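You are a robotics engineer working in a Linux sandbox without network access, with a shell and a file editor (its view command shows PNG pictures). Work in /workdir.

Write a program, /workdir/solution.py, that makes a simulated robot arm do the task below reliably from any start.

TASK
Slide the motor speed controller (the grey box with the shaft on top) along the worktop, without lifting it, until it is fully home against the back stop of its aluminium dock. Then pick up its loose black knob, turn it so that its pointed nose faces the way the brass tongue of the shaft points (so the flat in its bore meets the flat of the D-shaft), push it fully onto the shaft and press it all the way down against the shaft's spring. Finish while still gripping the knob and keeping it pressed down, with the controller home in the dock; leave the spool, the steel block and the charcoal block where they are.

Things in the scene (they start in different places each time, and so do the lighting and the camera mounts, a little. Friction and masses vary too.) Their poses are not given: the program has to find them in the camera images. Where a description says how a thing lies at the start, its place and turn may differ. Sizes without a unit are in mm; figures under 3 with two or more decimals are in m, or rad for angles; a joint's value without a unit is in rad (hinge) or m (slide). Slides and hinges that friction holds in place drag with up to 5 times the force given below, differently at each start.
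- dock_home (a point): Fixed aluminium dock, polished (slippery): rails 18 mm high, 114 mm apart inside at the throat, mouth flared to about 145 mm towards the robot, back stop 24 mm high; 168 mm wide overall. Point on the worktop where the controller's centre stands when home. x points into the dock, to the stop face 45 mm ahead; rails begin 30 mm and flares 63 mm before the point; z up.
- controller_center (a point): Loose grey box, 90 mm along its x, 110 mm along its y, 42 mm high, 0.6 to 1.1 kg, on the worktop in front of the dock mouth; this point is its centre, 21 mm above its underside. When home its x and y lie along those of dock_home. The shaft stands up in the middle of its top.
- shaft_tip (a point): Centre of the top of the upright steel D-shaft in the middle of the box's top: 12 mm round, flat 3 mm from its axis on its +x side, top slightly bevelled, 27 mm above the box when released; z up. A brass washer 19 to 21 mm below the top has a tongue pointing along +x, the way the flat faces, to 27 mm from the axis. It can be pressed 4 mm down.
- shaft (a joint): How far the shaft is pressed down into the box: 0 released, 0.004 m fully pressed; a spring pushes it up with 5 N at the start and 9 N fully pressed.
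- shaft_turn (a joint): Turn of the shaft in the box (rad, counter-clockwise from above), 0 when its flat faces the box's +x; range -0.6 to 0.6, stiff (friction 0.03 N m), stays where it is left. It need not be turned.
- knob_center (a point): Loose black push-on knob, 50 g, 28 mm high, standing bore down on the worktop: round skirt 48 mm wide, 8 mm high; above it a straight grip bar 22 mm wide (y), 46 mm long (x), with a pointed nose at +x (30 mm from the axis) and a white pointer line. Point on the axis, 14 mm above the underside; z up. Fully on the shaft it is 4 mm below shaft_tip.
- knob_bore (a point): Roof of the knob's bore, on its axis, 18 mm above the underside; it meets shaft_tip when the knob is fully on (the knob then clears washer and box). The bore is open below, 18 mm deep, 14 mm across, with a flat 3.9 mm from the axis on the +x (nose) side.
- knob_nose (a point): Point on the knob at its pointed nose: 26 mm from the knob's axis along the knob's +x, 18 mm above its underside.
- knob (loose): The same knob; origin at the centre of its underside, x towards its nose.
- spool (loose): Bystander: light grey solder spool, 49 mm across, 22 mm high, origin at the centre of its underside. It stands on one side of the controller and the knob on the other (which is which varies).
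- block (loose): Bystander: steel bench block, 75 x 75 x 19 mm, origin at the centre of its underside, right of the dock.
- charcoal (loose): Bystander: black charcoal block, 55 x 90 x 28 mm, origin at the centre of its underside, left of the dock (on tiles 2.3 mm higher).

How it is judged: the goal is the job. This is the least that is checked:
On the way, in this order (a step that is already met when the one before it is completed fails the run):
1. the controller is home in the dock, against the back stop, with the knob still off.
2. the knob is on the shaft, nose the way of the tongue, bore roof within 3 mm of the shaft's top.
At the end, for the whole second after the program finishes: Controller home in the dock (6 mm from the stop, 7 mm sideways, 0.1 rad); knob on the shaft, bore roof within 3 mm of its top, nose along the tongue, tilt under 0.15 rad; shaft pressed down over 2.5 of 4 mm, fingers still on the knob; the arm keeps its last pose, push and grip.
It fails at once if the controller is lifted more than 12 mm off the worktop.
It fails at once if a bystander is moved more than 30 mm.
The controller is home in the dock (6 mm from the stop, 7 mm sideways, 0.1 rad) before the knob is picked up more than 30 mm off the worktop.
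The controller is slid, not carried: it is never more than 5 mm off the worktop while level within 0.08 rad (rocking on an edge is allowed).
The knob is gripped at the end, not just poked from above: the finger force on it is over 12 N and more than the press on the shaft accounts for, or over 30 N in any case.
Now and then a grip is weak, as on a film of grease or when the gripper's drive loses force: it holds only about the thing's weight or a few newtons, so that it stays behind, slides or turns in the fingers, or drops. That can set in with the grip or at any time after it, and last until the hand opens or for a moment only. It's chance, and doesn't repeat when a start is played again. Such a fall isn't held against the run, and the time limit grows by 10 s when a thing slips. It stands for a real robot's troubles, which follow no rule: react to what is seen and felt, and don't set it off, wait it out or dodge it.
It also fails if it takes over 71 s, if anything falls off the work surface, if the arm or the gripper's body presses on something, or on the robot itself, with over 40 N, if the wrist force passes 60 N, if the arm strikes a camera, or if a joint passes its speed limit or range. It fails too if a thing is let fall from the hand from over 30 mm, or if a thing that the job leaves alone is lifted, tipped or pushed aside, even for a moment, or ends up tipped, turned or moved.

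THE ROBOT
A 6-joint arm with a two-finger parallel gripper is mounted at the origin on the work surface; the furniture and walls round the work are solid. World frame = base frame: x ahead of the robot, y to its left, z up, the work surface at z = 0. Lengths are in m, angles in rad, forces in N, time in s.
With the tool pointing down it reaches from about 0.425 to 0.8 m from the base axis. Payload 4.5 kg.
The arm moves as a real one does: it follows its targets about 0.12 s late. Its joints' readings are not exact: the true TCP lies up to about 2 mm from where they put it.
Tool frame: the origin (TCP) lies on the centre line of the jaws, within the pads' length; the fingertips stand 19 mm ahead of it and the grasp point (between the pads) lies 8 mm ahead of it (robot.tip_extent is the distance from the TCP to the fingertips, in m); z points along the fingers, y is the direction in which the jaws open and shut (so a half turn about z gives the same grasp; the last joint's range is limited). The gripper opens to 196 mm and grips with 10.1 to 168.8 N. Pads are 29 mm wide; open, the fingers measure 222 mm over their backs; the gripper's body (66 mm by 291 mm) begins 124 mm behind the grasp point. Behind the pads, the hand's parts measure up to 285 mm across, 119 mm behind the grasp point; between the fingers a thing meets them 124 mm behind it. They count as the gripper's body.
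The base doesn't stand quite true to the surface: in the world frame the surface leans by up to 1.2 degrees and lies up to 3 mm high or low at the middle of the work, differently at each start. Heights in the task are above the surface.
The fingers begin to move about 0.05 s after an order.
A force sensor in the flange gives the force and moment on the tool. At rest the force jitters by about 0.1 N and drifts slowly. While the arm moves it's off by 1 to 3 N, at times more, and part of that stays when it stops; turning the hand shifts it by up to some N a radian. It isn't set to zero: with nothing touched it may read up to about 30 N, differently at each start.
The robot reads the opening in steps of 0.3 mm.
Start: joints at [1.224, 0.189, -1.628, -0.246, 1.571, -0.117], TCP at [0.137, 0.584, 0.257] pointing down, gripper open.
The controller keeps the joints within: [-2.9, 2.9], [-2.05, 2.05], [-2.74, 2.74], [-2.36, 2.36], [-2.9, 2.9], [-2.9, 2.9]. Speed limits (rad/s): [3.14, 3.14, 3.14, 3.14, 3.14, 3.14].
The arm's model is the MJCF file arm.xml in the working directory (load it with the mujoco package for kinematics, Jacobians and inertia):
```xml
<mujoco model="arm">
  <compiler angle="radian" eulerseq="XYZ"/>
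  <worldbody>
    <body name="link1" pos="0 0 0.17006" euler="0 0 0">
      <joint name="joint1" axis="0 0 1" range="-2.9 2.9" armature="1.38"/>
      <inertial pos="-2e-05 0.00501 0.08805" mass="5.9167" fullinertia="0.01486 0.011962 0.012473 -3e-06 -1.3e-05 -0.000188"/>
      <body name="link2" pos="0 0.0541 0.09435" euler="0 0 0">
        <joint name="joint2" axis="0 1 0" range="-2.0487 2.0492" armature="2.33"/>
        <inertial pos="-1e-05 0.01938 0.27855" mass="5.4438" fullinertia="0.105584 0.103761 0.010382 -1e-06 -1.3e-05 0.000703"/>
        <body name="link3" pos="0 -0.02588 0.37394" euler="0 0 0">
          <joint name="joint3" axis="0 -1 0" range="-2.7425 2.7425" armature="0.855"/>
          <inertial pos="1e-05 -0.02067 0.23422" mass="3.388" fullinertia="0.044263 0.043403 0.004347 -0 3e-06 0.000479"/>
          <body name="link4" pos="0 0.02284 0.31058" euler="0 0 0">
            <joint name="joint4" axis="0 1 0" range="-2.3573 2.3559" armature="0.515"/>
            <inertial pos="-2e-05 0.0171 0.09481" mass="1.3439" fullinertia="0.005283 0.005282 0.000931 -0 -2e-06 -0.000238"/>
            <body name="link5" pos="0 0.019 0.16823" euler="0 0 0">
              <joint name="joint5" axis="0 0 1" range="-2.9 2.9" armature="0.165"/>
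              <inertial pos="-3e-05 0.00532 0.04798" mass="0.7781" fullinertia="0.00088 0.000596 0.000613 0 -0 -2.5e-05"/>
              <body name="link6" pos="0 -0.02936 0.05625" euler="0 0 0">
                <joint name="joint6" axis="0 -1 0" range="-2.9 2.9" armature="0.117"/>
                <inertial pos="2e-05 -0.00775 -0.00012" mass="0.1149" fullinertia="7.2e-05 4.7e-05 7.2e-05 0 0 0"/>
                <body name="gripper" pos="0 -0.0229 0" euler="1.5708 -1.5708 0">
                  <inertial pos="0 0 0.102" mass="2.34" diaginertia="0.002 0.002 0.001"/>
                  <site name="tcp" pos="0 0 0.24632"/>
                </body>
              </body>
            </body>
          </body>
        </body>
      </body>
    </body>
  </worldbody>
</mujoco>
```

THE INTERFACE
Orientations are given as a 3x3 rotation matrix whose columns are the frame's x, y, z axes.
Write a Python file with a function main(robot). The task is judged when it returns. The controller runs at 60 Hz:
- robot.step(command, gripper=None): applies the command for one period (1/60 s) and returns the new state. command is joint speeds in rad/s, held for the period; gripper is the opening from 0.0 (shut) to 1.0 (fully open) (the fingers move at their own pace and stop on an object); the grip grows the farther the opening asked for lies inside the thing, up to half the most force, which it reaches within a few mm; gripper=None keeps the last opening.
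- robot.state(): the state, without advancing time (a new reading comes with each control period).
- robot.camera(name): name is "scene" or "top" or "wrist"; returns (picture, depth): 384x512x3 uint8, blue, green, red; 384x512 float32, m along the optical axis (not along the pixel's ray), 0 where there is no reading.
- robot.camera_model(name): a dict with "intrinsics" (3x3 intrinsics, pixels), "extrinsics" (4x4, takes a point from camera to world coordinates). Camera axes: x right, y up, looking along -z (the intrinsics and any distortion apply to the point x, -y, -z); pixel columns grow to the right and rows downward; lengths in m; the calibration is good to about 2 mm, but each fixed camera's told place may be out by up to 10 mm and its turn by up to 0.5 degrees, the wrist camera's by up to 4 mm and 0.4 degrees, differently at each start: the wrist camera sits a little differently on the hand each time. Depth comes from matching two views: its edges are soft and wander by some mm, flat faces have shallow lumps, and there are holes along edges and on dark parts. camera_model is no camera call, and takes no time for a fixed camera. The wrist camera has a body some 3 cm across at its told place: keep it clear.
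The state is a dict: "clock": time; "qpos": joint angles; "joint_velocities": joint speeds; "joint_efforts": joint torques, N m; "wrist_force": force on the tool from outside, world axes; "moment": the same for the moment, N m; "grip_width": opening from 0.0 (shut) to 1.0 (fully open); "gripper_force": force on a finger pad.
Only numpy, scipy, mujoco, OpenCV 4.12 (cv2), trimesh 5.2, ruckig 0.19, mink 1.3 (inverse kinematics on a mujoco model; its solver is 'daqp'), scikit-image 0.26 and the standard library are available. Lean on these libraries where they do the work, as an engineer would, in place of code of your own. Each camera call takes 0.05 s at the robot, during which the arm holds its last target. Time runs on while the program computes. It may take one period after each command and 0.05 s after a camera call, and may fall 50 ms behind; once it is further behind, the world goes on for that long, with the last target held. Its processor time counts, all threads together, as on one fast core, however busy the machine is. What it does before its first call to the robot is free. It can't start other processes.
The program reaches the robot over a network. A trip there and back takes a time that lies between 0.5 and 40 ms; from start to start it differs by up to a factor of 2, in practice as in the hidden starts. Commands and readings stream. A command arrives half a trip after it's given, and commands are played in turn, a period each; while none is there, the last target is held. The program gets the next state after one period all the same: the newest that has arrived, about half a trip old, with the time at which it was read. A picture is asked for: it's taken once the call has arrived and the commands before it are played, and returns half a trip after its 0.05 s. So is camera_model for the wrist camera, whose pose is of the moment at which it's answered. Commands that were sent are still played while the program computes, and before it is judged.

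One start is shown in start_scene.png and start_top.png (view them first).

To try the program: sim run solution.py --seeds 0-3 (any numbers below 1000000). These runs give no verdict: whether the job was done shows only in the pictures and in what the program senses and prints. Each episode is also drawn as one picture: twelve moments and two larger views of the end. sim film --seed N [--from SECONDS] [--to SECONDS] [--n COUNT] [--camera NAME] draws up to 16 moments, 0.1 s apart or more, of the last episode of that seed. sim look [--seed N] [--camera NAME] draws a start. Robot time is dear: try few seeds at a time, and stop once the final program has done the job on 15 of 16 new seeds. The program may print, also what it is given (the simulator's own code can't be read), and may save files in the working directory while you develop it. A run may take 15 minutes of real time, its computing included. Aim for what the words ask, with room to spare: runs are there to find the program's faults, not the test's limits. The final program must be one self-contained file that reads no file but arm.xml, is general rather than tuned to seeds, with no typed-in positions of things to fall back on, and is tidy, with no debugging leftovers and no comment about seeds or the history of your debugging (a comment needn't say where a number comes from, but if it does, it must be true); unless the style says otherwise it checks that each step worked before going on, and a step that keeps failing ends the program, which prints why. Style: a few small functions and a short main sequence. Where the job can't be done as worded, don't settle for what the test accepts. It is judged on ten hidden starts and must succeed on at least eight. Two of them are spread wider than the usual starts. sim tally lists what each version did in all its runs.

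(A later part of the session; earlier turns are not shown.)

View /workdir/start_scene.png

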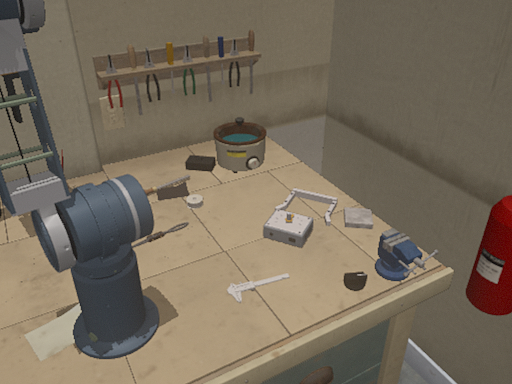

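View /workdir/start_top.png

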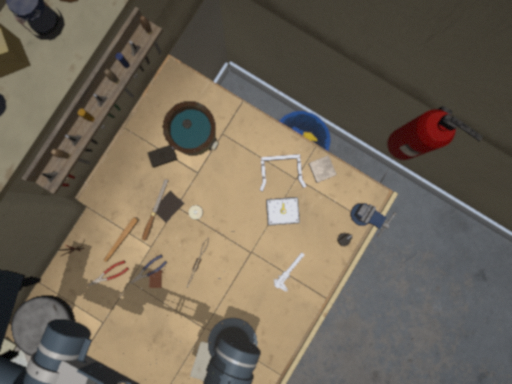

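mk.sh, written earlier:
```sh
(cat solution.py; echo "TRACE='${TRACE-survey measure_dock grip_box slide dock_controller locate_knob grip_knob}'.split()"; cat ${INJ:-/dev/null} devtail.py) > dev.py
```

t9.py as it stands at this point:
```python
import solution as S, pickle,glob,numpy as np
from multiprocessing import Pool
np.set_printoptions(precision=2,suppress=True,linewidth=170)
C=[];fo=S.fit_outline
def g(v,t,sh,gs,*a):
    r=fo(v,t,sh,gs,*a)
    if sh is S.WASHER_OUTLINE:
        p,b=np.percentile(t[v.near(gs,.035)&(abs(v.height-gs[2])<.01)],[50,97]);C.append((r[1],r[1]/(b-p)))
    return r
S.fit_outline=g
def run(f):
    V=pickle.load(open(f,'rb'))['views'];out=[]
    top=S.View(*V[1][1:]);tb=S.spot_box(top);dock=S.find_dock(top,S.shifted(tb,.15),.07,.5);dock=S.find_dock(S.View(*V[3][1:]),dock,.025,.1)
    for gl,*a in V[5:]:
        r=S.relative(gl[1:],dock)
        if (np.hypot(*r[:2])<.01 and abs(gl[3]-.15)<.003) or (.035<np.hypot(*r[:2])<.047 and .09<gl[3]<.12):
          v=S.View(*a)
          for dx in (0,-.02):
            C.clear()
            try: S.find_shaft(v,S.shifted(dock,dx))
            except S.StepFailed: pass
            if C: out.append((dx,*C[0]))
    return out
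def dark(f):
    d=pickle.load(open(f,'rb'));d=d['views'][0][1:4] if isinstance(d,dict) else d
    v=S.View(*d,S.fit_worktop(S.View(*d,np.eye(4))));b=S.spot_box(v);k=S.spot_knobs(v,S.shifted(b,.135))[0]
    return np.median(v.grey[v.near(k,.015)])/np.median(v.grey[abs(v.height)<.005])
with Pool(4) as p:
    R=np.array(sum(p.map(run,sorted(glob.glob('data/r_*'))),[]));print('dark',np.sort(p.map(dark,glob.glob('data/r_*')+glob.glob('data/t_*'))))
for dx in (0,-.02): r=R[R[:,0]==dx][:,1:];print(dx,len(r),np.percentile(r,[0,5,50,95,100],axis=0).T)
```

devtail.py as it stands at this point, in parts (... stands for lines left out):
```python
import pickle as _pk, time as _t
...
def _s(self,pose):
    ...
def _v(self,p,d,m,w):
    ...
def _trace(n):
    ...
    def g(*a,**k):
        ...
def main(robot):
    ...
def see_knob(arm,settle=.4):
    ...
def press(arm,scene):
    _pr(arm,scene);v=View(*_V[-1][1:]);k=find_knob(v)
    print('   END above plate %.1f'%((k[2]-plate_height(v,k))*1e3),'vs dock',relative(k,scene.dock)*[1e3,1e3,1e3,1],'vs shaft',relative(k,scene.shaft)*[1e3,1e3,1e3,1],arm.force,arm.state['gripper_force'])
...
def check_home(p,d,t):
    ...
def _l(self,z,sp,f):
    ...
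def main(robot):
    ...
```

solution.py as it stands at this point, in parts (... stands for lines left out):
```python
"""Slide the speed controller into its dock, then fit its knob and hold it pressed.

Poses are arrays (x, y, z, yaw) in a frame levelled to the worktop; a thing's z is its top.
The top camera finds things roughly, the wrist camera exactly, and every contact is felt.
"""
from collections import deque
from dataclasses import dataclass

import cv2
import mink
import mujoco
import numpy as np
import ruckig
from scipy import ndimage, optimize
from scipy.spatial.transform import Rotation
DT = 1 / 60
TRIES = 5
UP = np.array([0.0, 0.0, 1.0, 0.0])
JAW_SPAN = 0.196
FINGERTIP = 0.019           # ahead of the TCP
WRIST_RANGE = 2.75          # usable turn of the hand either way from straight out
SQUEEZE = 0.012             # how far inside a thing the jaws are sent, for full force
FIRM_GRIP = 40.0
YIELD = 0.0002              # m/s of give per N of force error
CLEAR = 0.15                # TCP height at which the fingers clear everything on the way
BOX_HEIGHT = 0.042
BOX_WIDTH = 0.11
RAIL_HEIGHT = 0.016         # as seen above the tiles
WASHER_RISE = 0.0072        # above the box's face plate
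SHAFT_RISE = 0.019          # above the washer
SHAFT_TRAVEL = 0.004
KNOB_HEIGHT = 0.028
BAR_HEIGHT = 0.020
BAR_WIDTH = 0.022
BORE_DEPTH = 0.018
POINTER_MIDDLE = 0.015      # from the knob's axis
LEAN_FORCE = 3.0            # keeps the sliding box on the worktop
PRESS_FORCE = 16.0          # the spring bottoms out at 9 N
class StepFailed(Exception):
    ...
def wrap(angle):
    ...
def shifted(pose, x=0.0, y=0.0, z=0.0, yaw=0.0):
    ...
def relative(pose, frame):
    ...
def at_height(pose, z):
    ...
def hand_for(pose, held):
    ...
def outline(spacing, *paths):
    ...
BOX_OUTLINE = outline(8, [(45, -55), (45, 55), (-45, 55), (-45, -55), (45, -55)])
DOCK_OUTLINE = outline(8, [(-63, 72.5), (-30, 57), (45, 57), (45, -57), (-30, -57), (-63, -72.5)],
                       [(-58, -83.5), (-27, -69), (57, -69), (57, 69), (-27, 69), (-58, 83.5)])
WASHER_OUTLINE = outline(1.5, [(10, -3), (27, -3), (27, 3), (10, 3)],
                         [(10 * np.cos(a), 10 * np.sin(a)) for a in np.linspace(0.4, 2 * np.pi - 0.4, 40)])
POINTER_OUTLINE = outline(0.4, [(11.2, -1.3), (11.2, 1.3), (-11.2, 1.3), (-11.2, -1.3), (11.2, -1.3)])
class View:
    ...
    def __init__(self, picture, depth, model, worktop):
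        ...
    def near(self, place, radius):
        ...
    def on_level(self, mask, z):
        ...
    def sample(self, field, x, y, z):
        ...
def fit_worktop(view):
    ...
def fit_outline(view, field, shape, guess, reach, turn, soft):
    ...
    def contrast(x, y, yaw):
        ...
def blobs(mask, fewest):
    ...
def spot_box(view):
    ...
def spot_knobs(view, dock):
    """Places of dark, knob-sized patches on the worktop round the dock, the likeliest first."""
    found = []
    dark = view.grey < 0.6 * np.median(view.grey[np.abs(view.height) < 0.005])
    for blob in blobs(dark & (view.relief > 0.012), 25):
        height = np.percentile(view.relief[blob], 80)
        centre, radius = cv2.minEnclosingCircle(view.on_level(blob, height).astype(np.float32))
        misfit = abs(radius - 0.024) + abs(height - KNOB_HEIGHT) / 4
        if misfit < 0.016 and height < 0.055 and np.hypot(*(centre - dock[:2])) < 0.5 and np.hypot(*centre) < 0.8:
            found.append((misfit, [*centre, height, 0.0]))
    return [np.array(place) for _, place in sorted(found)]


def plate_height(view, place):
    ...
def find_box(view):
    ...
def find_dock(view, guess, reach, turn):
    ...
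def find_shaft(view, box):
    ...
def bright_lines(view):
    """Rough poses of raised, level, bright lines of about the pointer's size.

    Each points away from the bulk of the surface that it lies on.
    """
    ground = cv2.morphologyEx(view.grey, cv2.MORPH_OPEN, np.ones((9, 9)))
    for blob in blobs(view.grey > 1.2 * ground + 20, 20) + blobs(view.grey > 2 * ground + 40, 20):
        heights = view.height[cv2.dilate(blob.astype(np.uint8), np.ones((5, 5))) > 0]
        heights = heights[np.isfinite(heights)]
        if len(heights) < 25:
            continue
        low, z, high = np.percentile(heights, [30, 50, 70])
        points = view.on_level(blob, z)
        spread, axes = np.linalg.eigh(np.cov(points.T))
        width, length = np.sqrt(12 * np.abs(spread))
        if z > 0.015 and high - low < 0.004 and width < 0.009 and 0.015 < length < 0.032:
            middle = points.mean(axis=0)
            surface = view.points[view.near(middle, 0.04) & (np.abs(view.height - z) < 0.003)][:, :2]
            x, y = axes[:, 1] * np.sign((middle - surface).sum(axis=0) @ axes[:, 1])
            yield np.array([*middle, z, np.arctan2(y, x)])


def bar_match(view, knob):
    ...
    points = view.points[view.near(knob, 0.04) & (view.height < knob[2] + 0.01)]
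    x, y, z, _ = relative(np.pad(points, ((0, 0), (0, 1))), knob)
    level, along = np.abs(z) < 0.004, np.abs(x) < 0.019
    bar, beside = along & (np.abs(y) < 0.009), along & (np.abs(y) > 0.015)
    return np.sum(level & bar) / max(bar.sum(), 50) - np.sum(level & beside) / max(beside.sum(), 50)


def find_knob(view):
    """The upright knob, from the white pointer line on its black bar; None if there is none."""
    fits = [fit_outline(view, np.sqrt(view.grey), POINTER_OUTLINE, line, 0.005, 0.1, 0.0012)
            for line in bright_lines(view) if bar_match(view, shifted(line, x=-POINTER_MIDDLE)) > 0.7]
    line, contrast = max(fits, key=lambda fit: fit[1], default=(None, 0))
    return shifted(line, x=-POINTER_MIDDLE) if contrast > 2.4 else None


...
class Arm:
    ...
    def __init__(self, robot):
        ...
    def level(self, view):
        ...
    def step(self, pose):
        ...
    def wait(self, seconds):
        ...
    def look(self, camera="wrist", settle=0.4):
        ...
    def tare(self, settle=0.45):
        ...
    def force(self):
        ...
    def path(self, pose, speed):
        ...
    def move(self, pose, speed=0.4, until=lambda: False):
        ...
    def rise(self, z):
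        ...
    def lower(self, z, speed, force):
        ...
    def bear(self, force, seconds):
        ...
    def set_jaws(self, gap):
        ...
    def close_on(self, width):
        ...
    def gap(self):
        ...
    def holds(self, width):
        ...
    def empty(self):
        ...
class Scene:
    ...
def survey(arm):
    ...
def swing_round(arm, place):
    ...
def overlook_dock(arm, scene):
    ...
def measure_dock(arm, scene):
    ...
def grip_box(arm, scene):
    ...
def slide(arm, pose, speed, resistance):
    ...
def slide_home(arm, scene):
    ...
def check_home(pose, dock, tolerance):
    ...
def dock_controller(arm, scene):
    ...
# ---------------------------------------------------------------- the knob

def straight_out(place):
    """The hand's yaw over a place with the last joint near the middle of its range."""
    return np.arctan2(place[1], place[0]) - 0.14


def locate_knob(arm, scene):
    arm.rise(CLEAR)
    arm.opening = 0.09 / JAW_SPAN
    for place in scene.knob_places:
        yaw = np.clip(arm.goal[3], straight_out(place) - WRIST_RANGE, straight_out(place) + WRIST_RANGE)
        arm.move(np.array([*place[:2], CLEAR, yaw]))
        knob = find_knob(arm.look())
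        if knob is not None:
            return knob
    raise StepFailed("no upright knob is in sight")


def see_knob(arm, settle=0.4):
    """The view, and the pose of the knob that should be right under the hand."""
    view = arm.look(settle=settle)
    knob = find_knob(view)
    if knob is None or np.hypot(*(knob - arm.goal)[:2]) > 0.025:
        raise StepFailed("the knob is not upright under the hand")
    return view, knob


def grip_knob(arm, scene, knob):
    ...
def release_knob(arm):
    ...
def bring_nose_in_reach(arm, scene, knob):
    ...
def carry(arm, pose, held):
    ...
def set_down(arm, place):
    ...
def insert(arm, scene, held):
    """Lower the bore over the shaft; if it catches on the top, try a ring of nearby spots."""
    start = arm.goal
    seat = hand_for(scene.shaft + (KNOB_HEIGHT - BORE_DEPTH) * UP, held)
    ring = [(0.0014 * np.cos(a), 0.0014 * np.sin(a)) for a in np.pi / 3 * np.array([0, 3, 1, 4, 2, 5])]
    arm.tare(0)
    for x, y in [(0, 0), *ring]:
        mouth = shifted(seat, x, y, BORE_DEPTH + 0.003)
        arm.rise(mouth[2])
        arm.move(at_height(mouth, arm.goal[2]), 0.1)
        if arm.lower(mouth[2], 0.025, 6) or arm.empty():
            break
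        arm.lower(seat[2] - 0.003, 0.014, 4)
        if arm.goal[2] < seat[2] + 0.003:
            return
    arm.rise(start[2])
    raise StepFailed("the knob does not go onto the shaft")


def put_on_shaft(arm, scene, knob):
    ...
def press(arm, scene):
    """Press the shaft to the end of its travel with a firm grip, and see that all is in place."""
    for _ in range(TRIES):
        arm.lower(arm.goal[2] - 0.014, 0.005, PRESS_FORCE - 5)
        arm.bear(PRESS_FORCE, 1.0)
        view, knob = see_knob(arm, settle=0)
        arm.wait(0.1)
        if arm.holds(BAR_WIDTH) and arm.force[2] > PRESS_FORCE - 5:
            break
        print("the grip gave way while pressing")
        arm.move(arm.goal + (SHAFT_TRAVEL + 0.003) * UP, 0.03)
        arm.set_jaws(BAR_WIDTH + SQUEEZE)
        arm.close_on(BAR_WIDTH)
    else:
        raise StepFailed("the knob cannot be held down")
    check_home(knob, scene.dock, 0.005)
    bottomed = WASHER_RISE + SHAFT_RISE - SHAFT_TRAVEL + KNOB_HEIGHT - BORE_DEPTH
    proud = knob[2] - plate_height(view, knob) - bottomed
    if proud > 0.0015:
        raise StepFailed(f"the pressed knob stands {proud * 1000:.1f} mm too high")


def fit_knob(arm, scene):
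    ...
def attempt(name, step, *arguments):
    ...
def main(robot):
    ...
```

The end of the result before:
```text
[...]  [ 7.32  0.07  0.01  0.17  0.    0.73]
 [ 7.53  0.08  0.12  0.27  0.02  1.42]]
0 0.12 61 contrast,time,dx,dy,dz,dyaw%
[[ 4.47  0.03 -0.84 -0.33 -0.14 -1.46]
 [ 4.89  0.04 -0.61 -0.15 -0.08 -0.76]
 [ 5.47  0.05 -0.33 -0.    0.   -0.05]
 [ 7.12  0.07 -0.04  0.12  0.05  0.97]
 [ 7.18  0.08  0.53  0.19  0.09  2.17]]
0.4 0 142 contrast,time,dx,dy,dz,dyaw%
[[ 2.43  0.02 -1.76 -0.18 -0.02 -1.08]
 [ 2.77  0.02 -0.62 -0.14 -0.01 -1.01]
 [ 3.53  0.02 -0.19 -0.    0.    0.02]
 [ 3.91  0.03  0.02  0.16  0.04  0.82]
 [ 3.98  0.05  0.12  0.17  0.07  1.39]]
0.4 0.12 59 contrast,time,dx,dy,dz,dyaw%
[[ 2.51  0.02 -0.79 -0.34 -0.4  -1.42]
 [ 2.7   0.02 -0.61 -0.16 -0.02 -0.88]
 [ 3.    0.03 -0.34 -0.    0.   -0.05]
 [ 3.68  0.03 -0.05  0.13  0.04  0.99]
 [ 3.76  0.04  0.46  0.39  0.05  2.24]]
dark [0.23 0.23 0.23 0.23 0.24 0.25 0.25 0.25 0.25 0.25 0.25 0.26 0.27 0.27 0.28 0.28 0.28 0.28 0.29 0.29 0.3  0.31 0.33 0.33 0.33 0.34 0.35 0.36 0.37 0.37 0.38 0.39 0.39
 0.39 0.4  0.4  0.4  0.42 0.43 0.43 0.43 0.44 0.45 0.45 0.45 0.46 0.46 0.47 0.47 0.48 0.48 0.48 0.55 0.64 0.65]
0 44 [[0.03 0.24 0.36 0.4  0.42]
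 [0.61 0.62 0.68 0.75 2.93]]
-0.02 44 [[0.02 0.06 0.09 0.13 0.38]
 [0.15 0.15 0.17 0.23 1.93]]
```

```bash
cd /workdir; sed -i 's/dark = view.grey < 0.6 \*/dark = view.grey < 0.8 */; s/if contrast > 2.4 else/if contrast > 2.3 else/' solution.py
cat > t10.py <<'E'
import solution as S, old, pickle,glob,numpy as np
from multiprocessing import Pool
def f(n):
    d=pickle.load(open(n,'rb'));d=d['views'][0][1:4] if isinstance(d,dict) else d
    v=S.View(*d,S.fit_worktop(S.View(*d,np.eye(4))));b=S.shifted(S.spot_box(v),.135);k=S.spot_knobs(v,b);o=old.spot_knobs(v,b)
    return len(k),int(np.hypot(*(k[0]-o[0])[:2])*1e3)
with Pool(4) as p: print(p.map(f,glob.glob('data/r_*')+glob.glob('data/t_*')))
E
OMP_NUM_THREADS=1 python t10.py; sed -i 's/if C: out.append((dx,\*C\[0\]))/if C: out.append((dx,*C[0]));(C[0][1]>.9 or (dx==0 and C[0][0]<.22)) and print(f,gl[0],dx,C[0])/' t9.py;  OMP_NUM_THREADS=1 python t9.py | grep data
sim run solution.py --seeds 2000,2006 | grep -v printed:
```

```text
[(1, 1), (1, 2), (2, 1), (1, 0), (1, 2), (2, 3), (1, 3), (1, 0), (2, 1), (1, 3), (2, 6), (1, 1), (2, 3), (1, 2), (2, 3), (1, 3), (2, 1), (1, 1), (2, 1), (1, 0), (2, 1), (1, 3), (1, 1), (2, 280), (1, 0), (1, 0), (1, 1), (1, 2), (1, 2), (2, 1), (2, 1), (1, 3), (1, 3), (2, 1), (2, 1), (1, 1), (1, 3), (2, 0), (1, 0), (1, 1), (1, 1), (2, 1), (2, 86), (1, 1), (1, 0), (1, 1), (2, 0), (1, 4), (2, 3), (1, 0), (1, 2), (1, 3), (1, 1), (2, 1), (1, 3)]
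data/r_215047540.pkl 27.7583 0 (np.float64(0.03033747710287571), np.float64(2.93262279753619))
data/r_215047540.pkl 27.7583 -0.02 (np.float64(0.018909573554992676), np.float64(1.9287764343493576))
data/r_215356143.pkl 13.4 0 (np.float64(0.13395532965660095), np.float64(0.6059595718336781))
seed 2000: ran (67.1 s, 1.27 s of it while the program computed)
  peaks (forces smoothed over 0.04 s; joint_speed as a share of its limit): {'wrist_N': 21.77, 'joint_speed': 0.6}
    fitting the knob: the knob does not go onto the shaft
    fitting the knob: no upright knob is in sight
    fitting the knob: no upright knob is in sight
    fitting the knob: no upright knob is in sight
    fitting the knob: no upright knob is in sight
    Giving up: fitting the knob failed 5 times.
seed 2006: ran (32.22 s, 0.87 s of it while the program computed)
  peaks (forces smoothed over 0.04 s; joint_speed as a share of its limit): {'wrist_N': 22.03, 'joint_speed': 0.58}
    Done: controller home, knob on the shaft and pressed with 16 N.
seed 2000 drawn, picture: /workdir/pics/film_80_2000.png
seed 2006 drawn, picture: /workdir/pics/film_80_2006.png
2 run
```

```bash
cd /workdir; sim film --seed 2000 --from 23 --to 34 --n 16 --camera wrist; sed -i 's/    return len(k),int/    if np.hypot(*(k[0]-o[0])[:2])>.02: print(n,np.round(k,3),np.round(o,3))\n    return len(k),int/' t10.py; OMP_NUM_THREADS=1 python t10.py | grep -v '^\[(' ; ls -t pics | head -2
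```

View /workdir/pics/film_80_2000.png

```text
picture: /workdir/pics/part_0_2000.png
data/t_284730590.pkl [[0.486 0.052 0.024 0.   ]
 [0.381 0.322 0.018 0.   ]] [[0.388 0.315 0.018 0.   ]
 [0.484 0.052 0.024 0.   ]]
data/t_135362182.pkl [[0.385 0.217 0.022 0.   ]
 [0.395 0.309 0.02  0.   ]] [[0.391 0.304 0.019 0.   ]
 [0.383 0.214 0.022 0.   ]]
part_0_2000.png
film_80_2006.png
```

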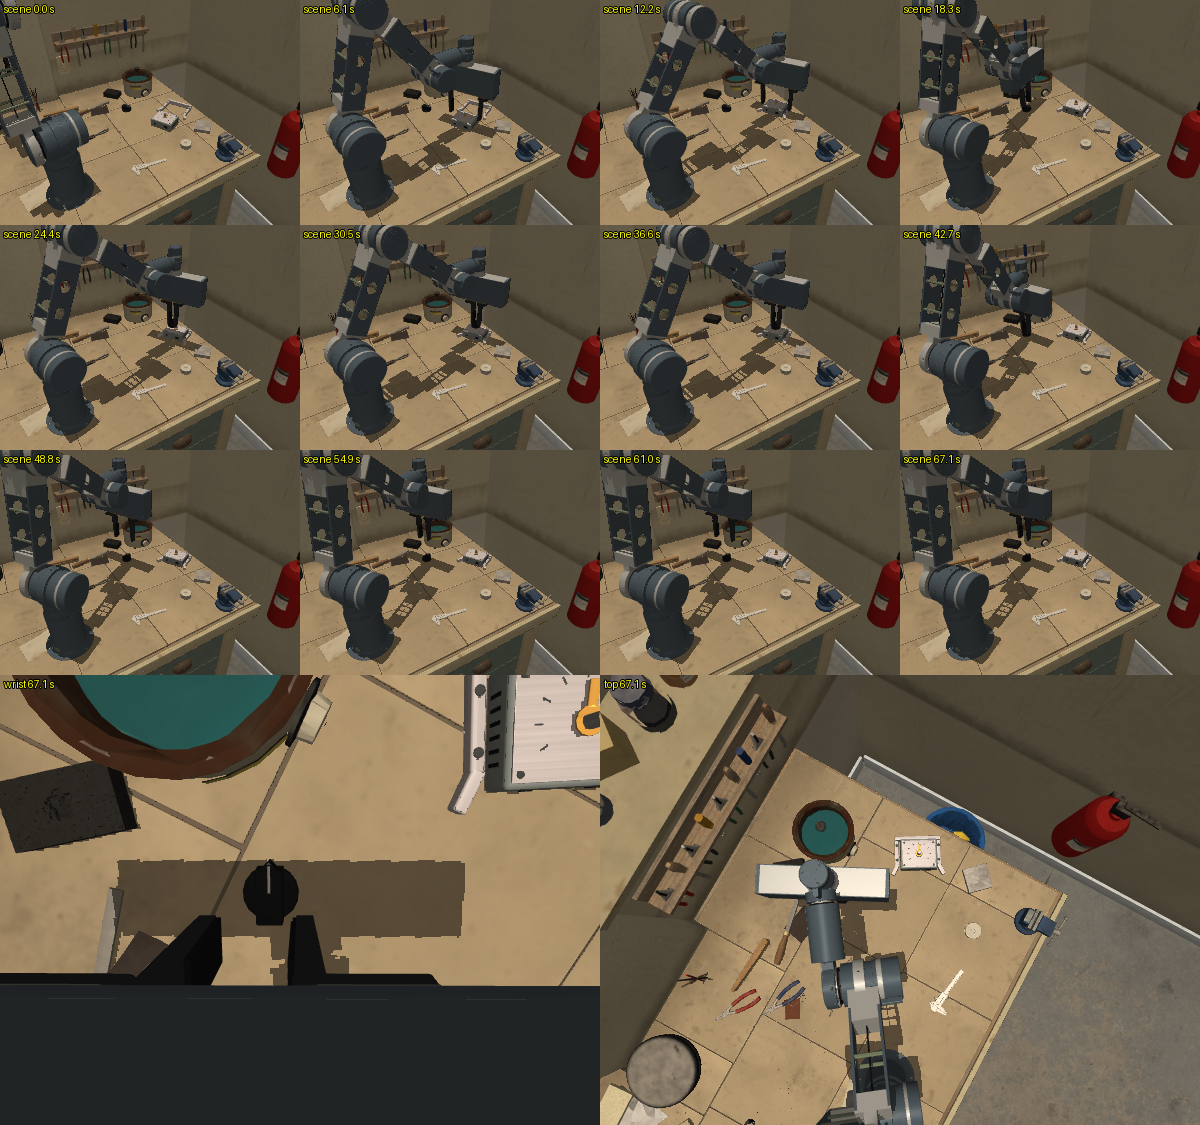

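```bash
cd /workdir; echo "TRIES=2" > inj.py; sed -i 's/^V=0/V=1/' devtail.py; INJ=inj.py TRACE="find_shaft locate_knob" sh mk.sh; sim run dev.py --seeds 2000 | grep -v drawn | tee out.txt
python - <<'E'
import re,pickle,cv2,numpy as np
f=re.findall(r'data/r_\d+.pkl',open('out.txt').read())[0]
V=pickle.load(open(f,'rb'))['views'][6:]
o=[]
for g,p,*_ in V:
    im=cv2.resize(p[120:275,150:305],None,fx=2.2,fy=2.2,interpolation=0);cv2.putText(im,'%.1f'%g[0],(5,15),0,.5,(0,0,255));o.append(im)
o+=[o[0]*0]*(-len(o)%5)
cv2.imwrite('b.png',np.vstack([np.hstack(o[i:i+5]) for i in range(0,len(o),5)]))
E
```

View /workdir/b.png

```text
seed 2000: ran (31.72 s, 1.07 s of it while the program computed)
  peaks (forces smoothed over 0.04 s; joint_speed as a share of its limit): {'wrist_N': 22.19, 'joint_speed': 0.6}
  printed:
       7.5 find_shaft [ 0.5289 -0.1174  0.0672 -0.0561]
       13.5 find_shaft [ 0.6622 -0.1129  0.0671 -0.0447]
       home [-0.6056  0.1009]
       15.3 locate_knob [ 0.5422  0.1206  0.0263 -1.5435]
       17.9 knob in hand [ -1.2731   1.3714 -31.0098   0.0032]
       21.2 knob in hand [-0.2759  0.5777  0.9802 -0.0082]
       22.1 knob in hand [-0.2747  0.9839  1.4762 -0.0086]
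       24.7 knob in hand [ 0.1423  0.4255  1.6403 -0.0069]
       24.7 find_shaft [ 0.662  -0.1129  0.0671 -0.0693]
       25.9 knob in hand [ 0.1256  0.0737  1.6025 -0.0068]
       insert stop -1.5 [-0.6412  0.1392  4.7857]
       30.2 knob in hand [ 1.3167 -0.0454  3.3091 -0.0069]
       home [ 0.3375 -0.0962]
       END above plate 32.4 vs dock [ 0.3375 -0.0962 57.373  -0.0688] vs shaft [ 1.192  -0.111   6.2939 -0.    ] [-6.9341  1.4944 17.0661] 84.40001484006643
    Done: controller home, knob on the shaft and pressed with 17 N.
    data/r_215669715.pkl
       weak spells []
1 run
```

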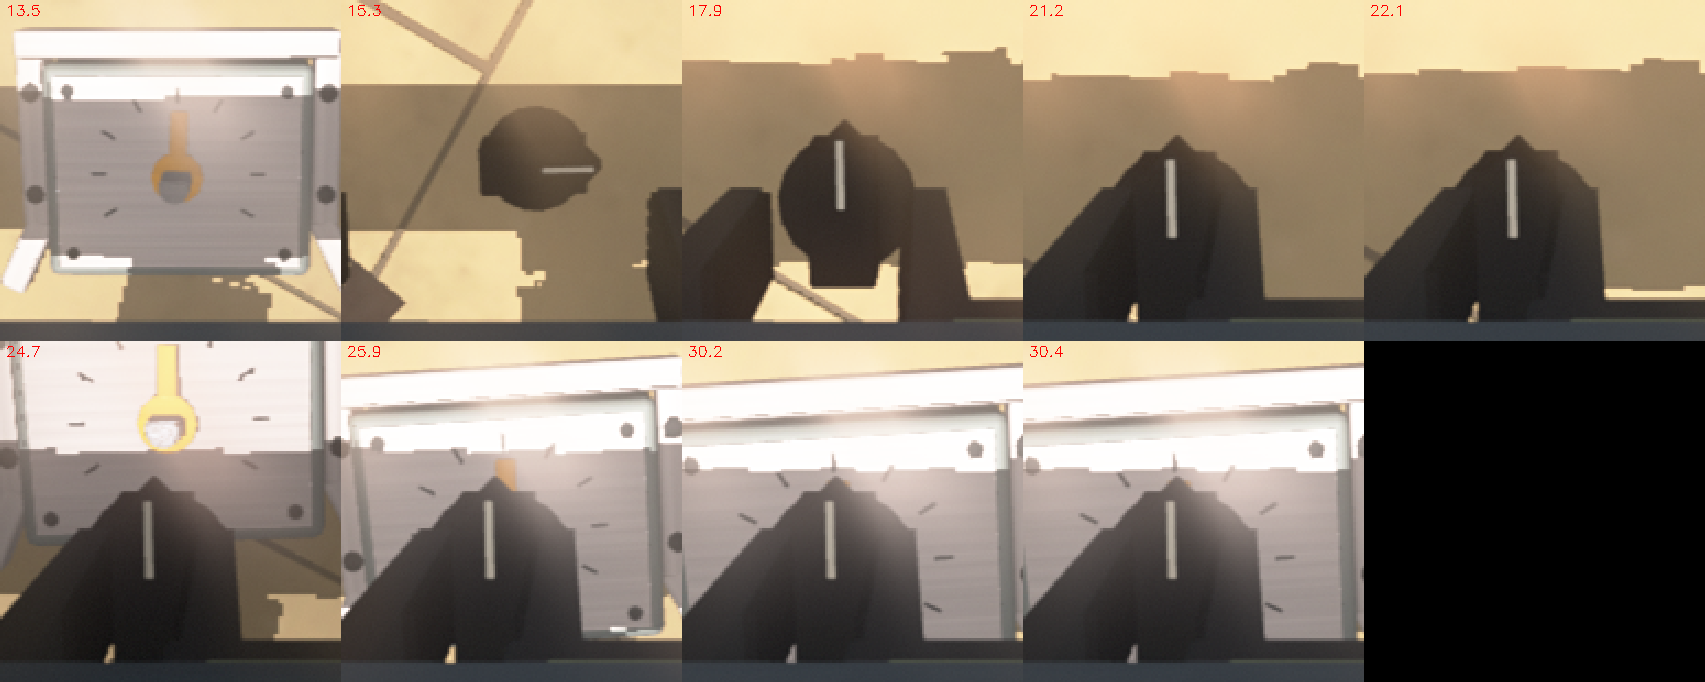

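View /workdir/pics/part_0_2000.png

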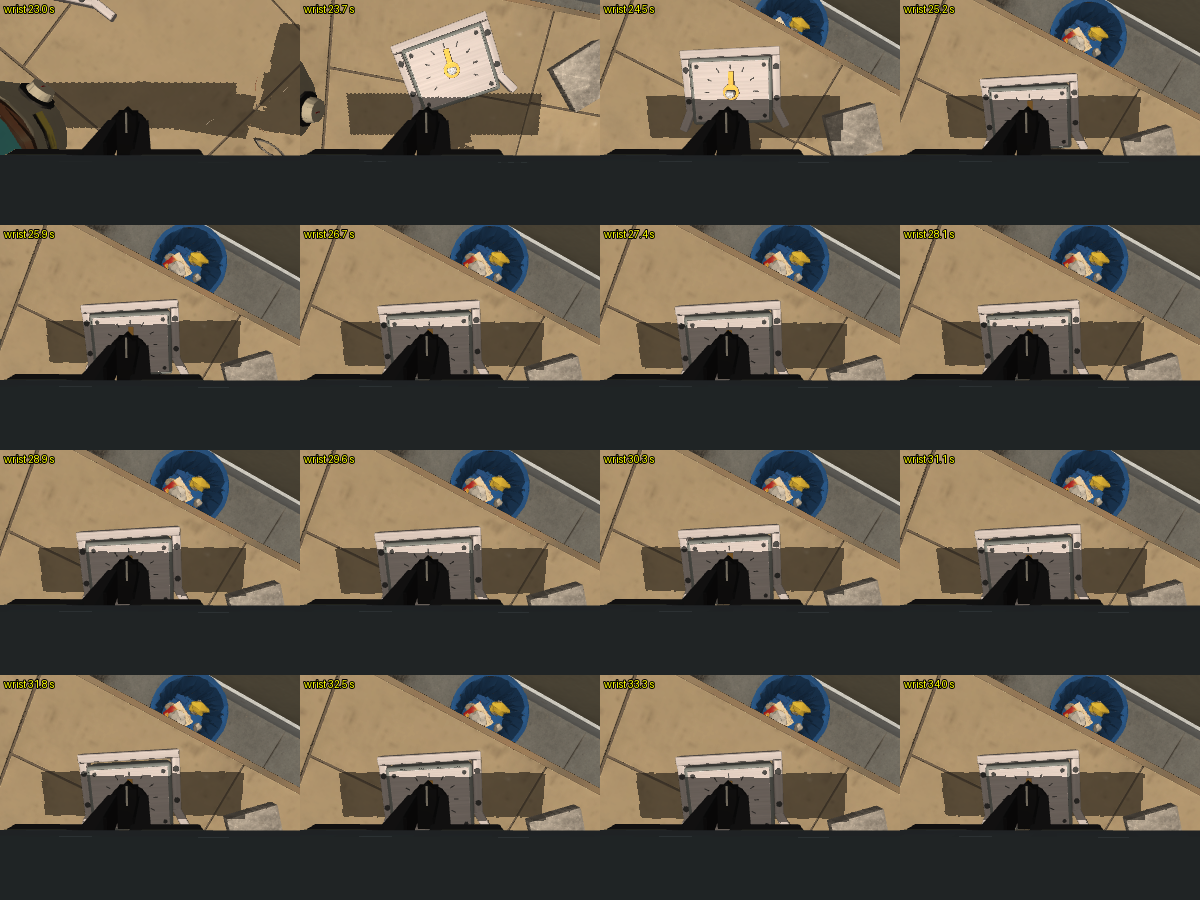

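```bash
cd /workdir; cp solution.py old.py; python - <<'E'
s=open('solution.py').read()
def rep(a,b):
    global s
    assert s.count(a)==1,a
    s=s.replace(a,b)
rep("if arm.goal[2] < seat[2] + 0.003:","if arm.goal[2] < seat[2] + BORE_DEPTH / 2:")
rep("arm.lower(arm.goal[2] - 0.014, 0.005","arm.lower(arm.goal[2] - BORE_DEPTH, 0.005")
rep('''    for blob in blobs(view.grey > 1.2 * ground + 20, 20) + blobs(view.grey > 2 * ground + 40, 20):
''','''    for blob in (part for ratio in (1.15, 1.5, 2.5) for part in blobs(view.grey + 20 > ratio * (ground + 20), 20)):
''')
rep('''def find_knob(view):
''','''def find_knob(view, least_contrast):
''')
rep("if contrast > 2.3 else","if contrast > least_contrast else")
rep('''    for place in scene.knob_places:
        yaw = np.clip(arm.goal[3], straight_out(place) - WRIST_RANGE, straight_out(place) + WRIST_RANGE)
        arm.move(np.array([*place[:2], CLEAR, yaw]))
        knob = find_knob(arm.look())
''','''    for aside, place in itertools.product((0, 0.045), scene.knob_places):
        place = place + [0, -aside * np.sign(place[1]), 0, 0]
        yaw = np.clip(arm.goal[3], straight_out(place) - WRIST_RANGE, straight_out(place) + WRIST_RANGE)
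        arm.move(np.array([*place[:2], CLEAR, yaw]))
        knob = find_knob(arm.look(), 2.3)
''')
rep('''def locate_knob(arm, scene):
''','''def locate_knob(arm, scene):
    """Look down on each likely place, then on each from a little aside in case glare hid the knob."""
''')
rep("    knob = find_knob(view)\n","    knob = find_knob(view, 0.8)\n")
rep("from collections import deque","import itertools\nfrom collections import deque")
open('solution.py','w').write(s)
E
sed -i 's/k=find_knob(v)/k=find_knob(v,.8)/' devtail.py
cat > t11.py <<'E'
import solution as S, old, pickle,glob,time,numpy as np,cv2
from multiprocessing import Pool
np.set_printoptions(precision=2,suppress=True,linewidth=170)
Y,X=np.mgrid[:384,:512]
def run(f):
    out=[];rng=np.random.default_rng(1)
    for n,(gl,*a) in enumerate(pickle.load(open(f,'rb'))['views'][5:]):
      v=S.View(*a);ko=old.find_knob(v)
      if ko is None:
          k=S.find_knob(v,2.3)
          if k is not None: print('extra',f,n,k)
          continue
      if gl[3]>.12: continue
      for sm in (0,1):
        c=np.array([220,205])+rng.uniform(-20,20,2);w=sm*.65*np.exp(-((X-c[0])**2+(Y-c[1])**2)/2/20**2)[...,None]
        b=list(a);b[0]=(a[0]*(1-w)+w*(cv2.GaussianBlur(a[0],(0,0),30)*.5+100)).clip(0,255).astype('u1');v=S.View(*b)
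        t=time.process_time();k=S.find_knob(v,.8);t=time.process_time()-t
        if k is None: print('miss',f,n,sm)
        else: out.append((sm,t,*(S.relative(k,ko)*[1e3,1e3,1e3,1e2])))
    return out
with Pool(4) as p: R=np.array(sum(p.map(run,sorted(glob.glob('data/r_*'))),[]))
for h in (0,1): r=R[R[:,0]==h][:,1:];print(h,len(r));print(np.percentile(r,[0,5,50,95,100],axis=0).T)
E
OMP_NUM_THREADS=1 python t11.py
```

```text
0 152
[[ 0.05  0.07  0.09  0.13  0.16]
 [-0.11 -0.08 -0.02  0.01  0.04]
 [-0.1  -0.01  0.01  0.03  0.04]
 [-0.31 -0.27 -0.08  0.    0.14]
 [-0.13 -0.07 -0.01  0.07  0.16]]
1 152
[[   0.03    0.04    0.06    0.11    0.14]
 [ -41.9    -0.35   -0.05    0.26    0.47]
 [-164.95   -0.09   -0.      0.13    0.28]
 [ -55.84   -0.08    0.01    0.07    0.24]
 [  -2.21   -0.61    0.      0.88  157.74]]
```

```bash
cd /workdir; python - <<'E'
s=open('solution.py').read()
def rep(a,b):
    global s
    assert s.count(a)==1,a
    s=s.replace(a,b)
rep('''def find_knob(view, least_contrast):
    """The upright knob, from the white pointer line on its black bar; None if there is none."""''','''def find_knob(view, place, radius, least_contrast):
    """The upright knob round a place, from the white pointer line on its black bar, or None."""''')
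rep('''            for line in bright_lines(view) if bar_match(view, shifted(line, x=-POINTER_MIDDLE)) > 0.7]''','''            for line in bright_lines(view)
            if np.hypot(*(line - place)[:2]) < radius and bar_match(view, shifted(line, x=-POINTER_MIDDLE)) > 0.7]''')
rep("find_knob(arm.look(), 2.3)","find_knob(arm.look(), place, radius=0.25, least_contrast=2.3)")
rep('''find_knob(view, 0.8)
    if knob is None or np.hypot(*(knob - arm.goal)[:2]) > 0.025:''','''find_knob(view, arm.goal, radius=0.04, least_contrast=0.8)
    if knob is None:''')
open('solution.py','w').write(s)
E
sed -i 's/k=find_knob(v,.8)/k=find_knob(v,arm.goal,.04,.8)/' devtail.py; sed -i 's/S.find_knob(v,2.3)/S.find_knob(v,gl[1:],.25,2.3)/; s/S.find_knob(v,.8)/S.find_knob(v,ko,.04,.8)/' t11.py; OMP_NUM_THREADS=1 python t11.py | tail -6
sim run solution.py --seeds 3000-3007 | grep -v -e printed: -e drawn; sim run solution.py --seeds 3008-3015 | grep -v -e printed: -e drawn
```

```text
1 152
[[ 0.03  0.04  0.06  0.08  0.11]
 [-0.46 -0.34 -0.04  0.26  0.47]
 [-0.19 -0.08 -0.    0.13  0.28]
 [-0.19 -0.07  0.01  0.07  0.24]
 [-2.21 -0.61  0.    0.72  1.23]]
seed 3000: ran (31.74 s, 1.14 s of it while the program computed)
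  peaks (forces smoothed over 0.04 s; joint_speed as a share of its limit): {'wrist_N': 23.42, 'joint_speed': 0.58}
    Done: controller home, knob on the shaft and pressed with 16 N.
seed 3001: ran (32.07 s, 1.27 s of it while the program computed)
  peaks (forces smoothed over 0.04 s; joint_speed as a share of its limit): {'wrist_N': 22.37, 'joint_speed': 0.57}
    Done: controller home, knob on the shaft and pressed with 16 N.
seed 3002: ran (32.52 s, 1.17 s of it while the program computed)
  peaks (forces smoothed over 0.04 s; joint_speed as a share of its limit): {'wrist_N': 22.92, 'joint_speed': 0.57}
    Done: controller home, knob on the shaft and pressed with 17 N.
seed 3003: ran (31.61 s, 1.31 s of it while the program computed)
  peaks (forces smoothed over 0.04 s; joint_speed as a share of its limit): {'wrist_N': 26.81, 'joint_speed': 0.56}
    Done: controller home, knob on the shaft and pressed with 15 N.
seed 3004: ran (30.47 s, 1.29 s of it while the program computed)
  peaks (forces smoothed over 0.04 s; joint_speed as a share of its limit): {'wrist_N': 23.88, 'joint_speed': 0.4}
    Done: controller home, knob on the shaft and pressed with 17 N.
seed 3005: ran (32.27 s, 1.15 s of it while the program computed)
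  peaks (forces smoothed over 0.04 s; joint_speed as a share of its limit): {'wrist_N': 23.54, 'joint_speed': 0.58}
    Done: controller home, knob on the shaft and pressed with 18 N.
seed 3006: ran (32.51 s, 1.07 s of it while the program computed)
  peaks (forces smoothed over 0.04 s; joint_speed as a share of its limit): {'wrist_N': 22.44, 'joint_speed': 0.58}
    Done: controller home, knob on the shaft and pressed with 16 N.
seed 3007: ran (30.3 s, 1.15 s of it while the program computed)
  peaks (forces smoothed over 0.04 s; joint_speed as a share of its limit): {'wrist_N': 23.77, 'joint_speed': 0.38}
    Done: controller home, knob on the shaft and pressed with 16 N.
8 run
seed 3008: ran (30.77 s, 1.07 s of it while the program computed)
  peaks (forces smoothed over 0.04 s; joint_speed as a share of its limit): {'wrist_N': 25.69, 'joint_speed': 0.4}
    Done: controller home, knob on the shaft and pressed with 19 N.
seed 3009: ran (41.85 s, 1.32 s of it while the program computed)
  peaks (forces smoothed over 0.04 s; joint_speed as a share of its limit): {'wrist_N': 22.56, 'joint_speed': 0.57}
    docking: the back stop was not felt
    Done: controller home, knob on the shaft and pressed with 16 N.
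seed 3010: ran (31.01 s, 1.09 s of it while the program computed)
  peaks (forces smoothed over 0.04 s; joint_speed as a share of its limit): {'wrist_N': 23.84, 'joint_speed': 0.38}
    Done: controller home, knob on the shaft and pressed with 16 N.
seed 3011: ran (35.85 s, 1.23 s of it while the program computed)
  peaks (forces smoothed over 0.04 s; joint_speed as a share of its limit): {'wrist_N': 22.11, 'joint_speed': 0.49}
    docking: the grip gave way
    Done: controller home, knob on the shaft and pressed with 17 N.
seed 3012: ran (41.44 s, 1.36 s of it while the program computed)
  peaks (forces smoothed over 0.04 s; joint_speed as a share of its limit): {'wrist_N': 23.12, 'joint_speed': 0.61}
    Done: controller home, knob on the shaft and pressed with 16 N.
seed 3013: ran (29.77 s, 0.95 s of it while the program computed)
  peaks (forces smoothed over 0.04 s; joint_speed as a share of its limit): {'wrist_N': 23.23, 'joint_speed': 0.4}
    Done: controller home, knob on the shaft and pressed with 16 N.
seed 3014: ran (41.53 s, 1.37 s of it while the program computed)
  peaks (forces smoothed over 0.04 s; joint_speed as a share of its limit): {'wrist_N': 23.26, 'joint_speed': 0.42}
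    fitting the knob: the knob slipped in the fingers
    Done: controller home, knob on the shaft and pressed with 16 N.
seed 3015: ran (31.57 s, 1.28 s of it while the program computed)
  peaks (forces smoothed over 0.04 s; joint_speed as a share of its limit): {'wrist_N': 23.33, 'joint_speed': 0.53}
    Done: controller home, knob on the shaft and pressed with 18 N.
8 run
```

```bash
cd /workdir; python - <<'E'
import cv2,glob,numpy as np
o=[];t=[]
for s in range(3000,3016):
    im=cv2.imread(glob.glob('pics/film_*_%d.png'%s)[0]);a=im[775:1000,110:420].copy();b=im[760:985,830:1080].copy()
    c=np.hstack([a,b]);cv2.putText(c,str(s),(5,18),0,.6,(0,0,255),2);o.append(c)
cv2.imwrite('b.png',np.vstack([np.hstack(o[i:i+4]) for i in range(0,16,4)]))
E
sim film --seed 3009 --from 7 --to 22 --n 16 --camera wrist; sim tally solution.py
```

View /workdir/b.png

```text
picture: /workdir/pics/part_1_3009.png
versions 1-4: 15 runs
version 5, dev.py: 8 runs, on seeds 6-13; peak wrist force 25 N, highest fall 0 mm, largest shift of a thing to be left alone 0 mm
version 6, dev.py: 1 runs, on seeds 2; peak wrist force 23 N, highest fall 0 mm, largest shift of a thing to be left alone 0 mm
version 7, probe2.py: 32 runs, on seeds 100-131; peak wrist force 1 N, highest fall 0 mm, largest shift of a thing to be left alone 0 mm
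version 8, dev1.py: 1 runs, on seeds 121; peak wrist force 23 N, highest fall 66 mm, largest shift of a thing to be left alone 0 mm
version 9, dev2.py: 1 runs, on seeds 114; peak wrist force 26 N, highest fall 30 mm, largest shift of a thing to be left alone 0 mm
version 10, dev3.py: 1 runs, on seeds 123; peak wrist force 24 N, highest fall 16 mm, largest shift of a thing to be left alone 0 mm
version 11, dev.py: 1 runs, on seeds 127; peak wrist force 24 N, highest fall 0 mm, largest shift of a thing to be left alone 0 mm
version 12, solution.py: 16 runs, on seeds 2000-2015; peak wrist force 33 N, highest fall 0 mm, largest shift of a thing to be left alone 0 mm
version 13, dev.py: 2 runs, on seeds 2000,2006; peak wrist force 24 N, highest fall 0 mm, largest shift of a thing to be left alone 0 mm
version 14, solution.py: 2 runs, on seeds 2000,2006; peak wrist force 22 N, highest fall 0 mm, largest shift of a thing to be left alone 0 mm
version 15, dev.py: 1 runs, on seeds 2000; peak wrist force 22 N, highest fall 0 mm, largest shift of a thing to be left alone 0 mm
version 16, solution.py as it stands: 16 runs, on seeds 3000-3015; peak wrist force 27 N, highest fall 0 mm, largest shift of a thing to be left alone 0 mm
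```

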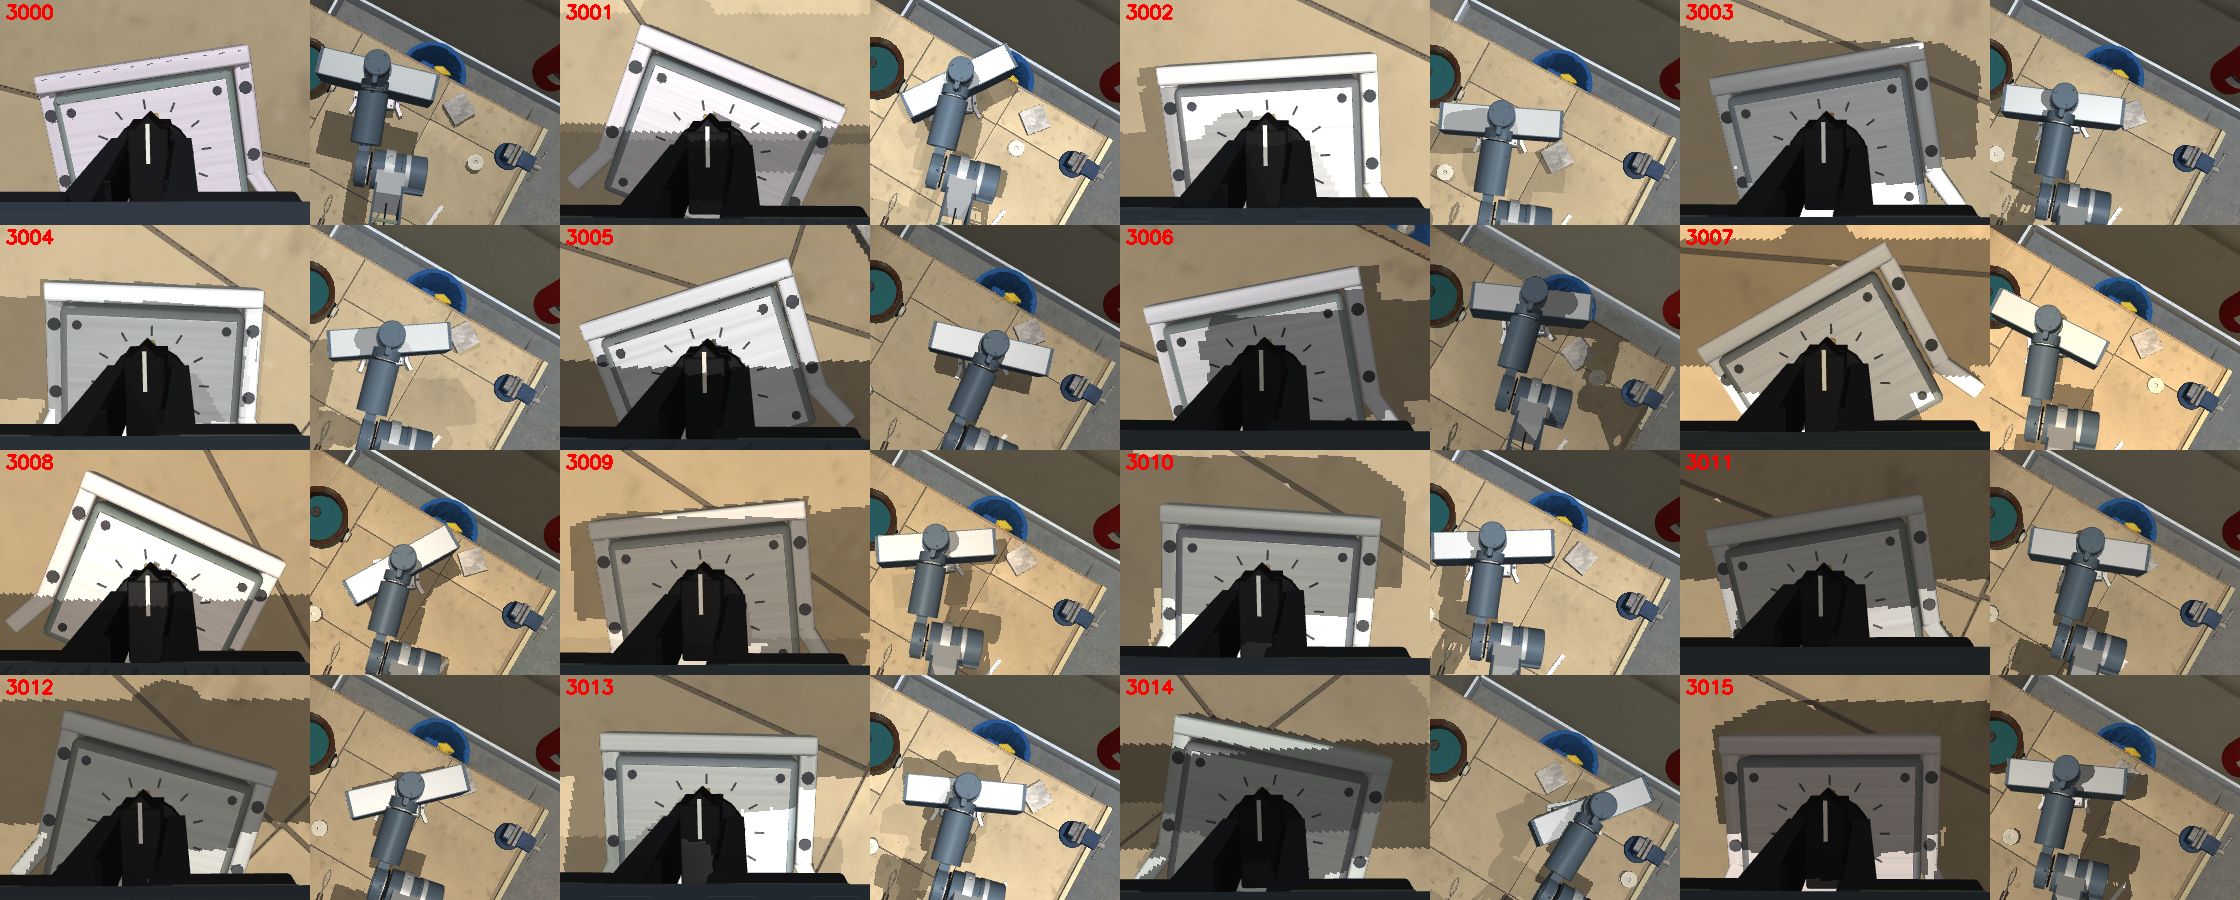

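View /workdir/pics/part_1_3009.png

```bash
cd /workdir; mkdir -p /tmp/dev && mv base.py dev*.py inj*.py old.py plot.py probe*.py t[0-9]*.py v[0-9].py mk.sh out.txt [abc].png w?.png data /tmp/dev/; rm -rf __pycache__; ls; awk 'length>120' solution.py; grep -n -i -E 'seed|debug|pickle|open\(' solution.py; tail -25 solution.py
```

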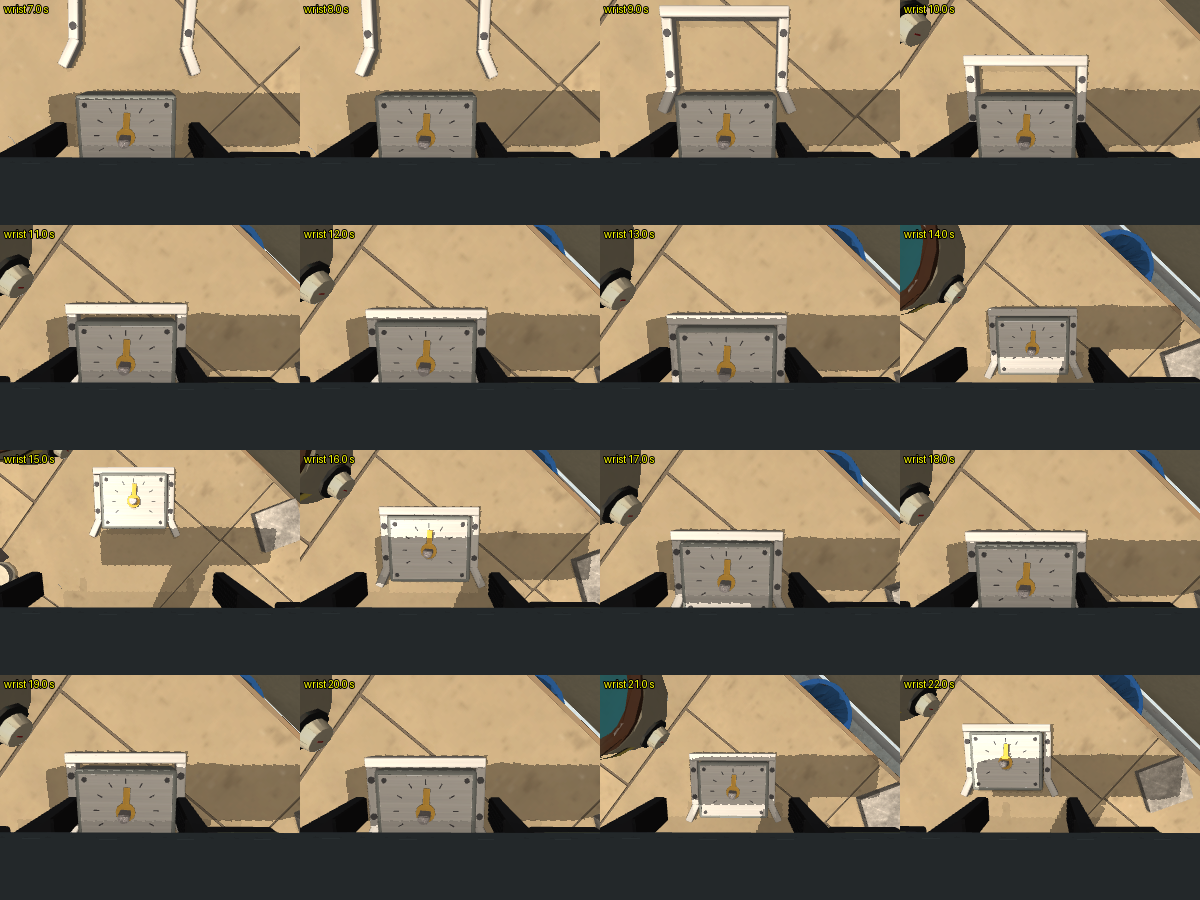

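```text
arm.xml
pics
solution.py
start_scene.png
start_top.png


# ---------------------------------------------------------------- the job

def attempt(name, step, *arguments):
    """Run a step until it works, a few times at most."""
    for _ in range(TRIES):
        try:
            return step(*arguments)
        except StepFailed as failure:
            print(f"{name}: {failure}")
    raise StepFailed(f"{name} failed {TRIES} times")


def main(robot):
    arm = Arm(robot)
    try:
        scene = attempt("surveying", survey, arm)
        swing_round(arm, scene.box)
        attempt("measuring the dock", measure_dock, arm, scene)
        attempt("docking", dock_controller, arm, scene)
        attempt("fitting the knob", fit_knob, arm, scene)
        print(f"Done: controller home, knob on the shaft and pressed with {arm.force[2]:.0f} N.")
    except StepFailed as failure:
        print(f"Giving up: {failure}.")
```

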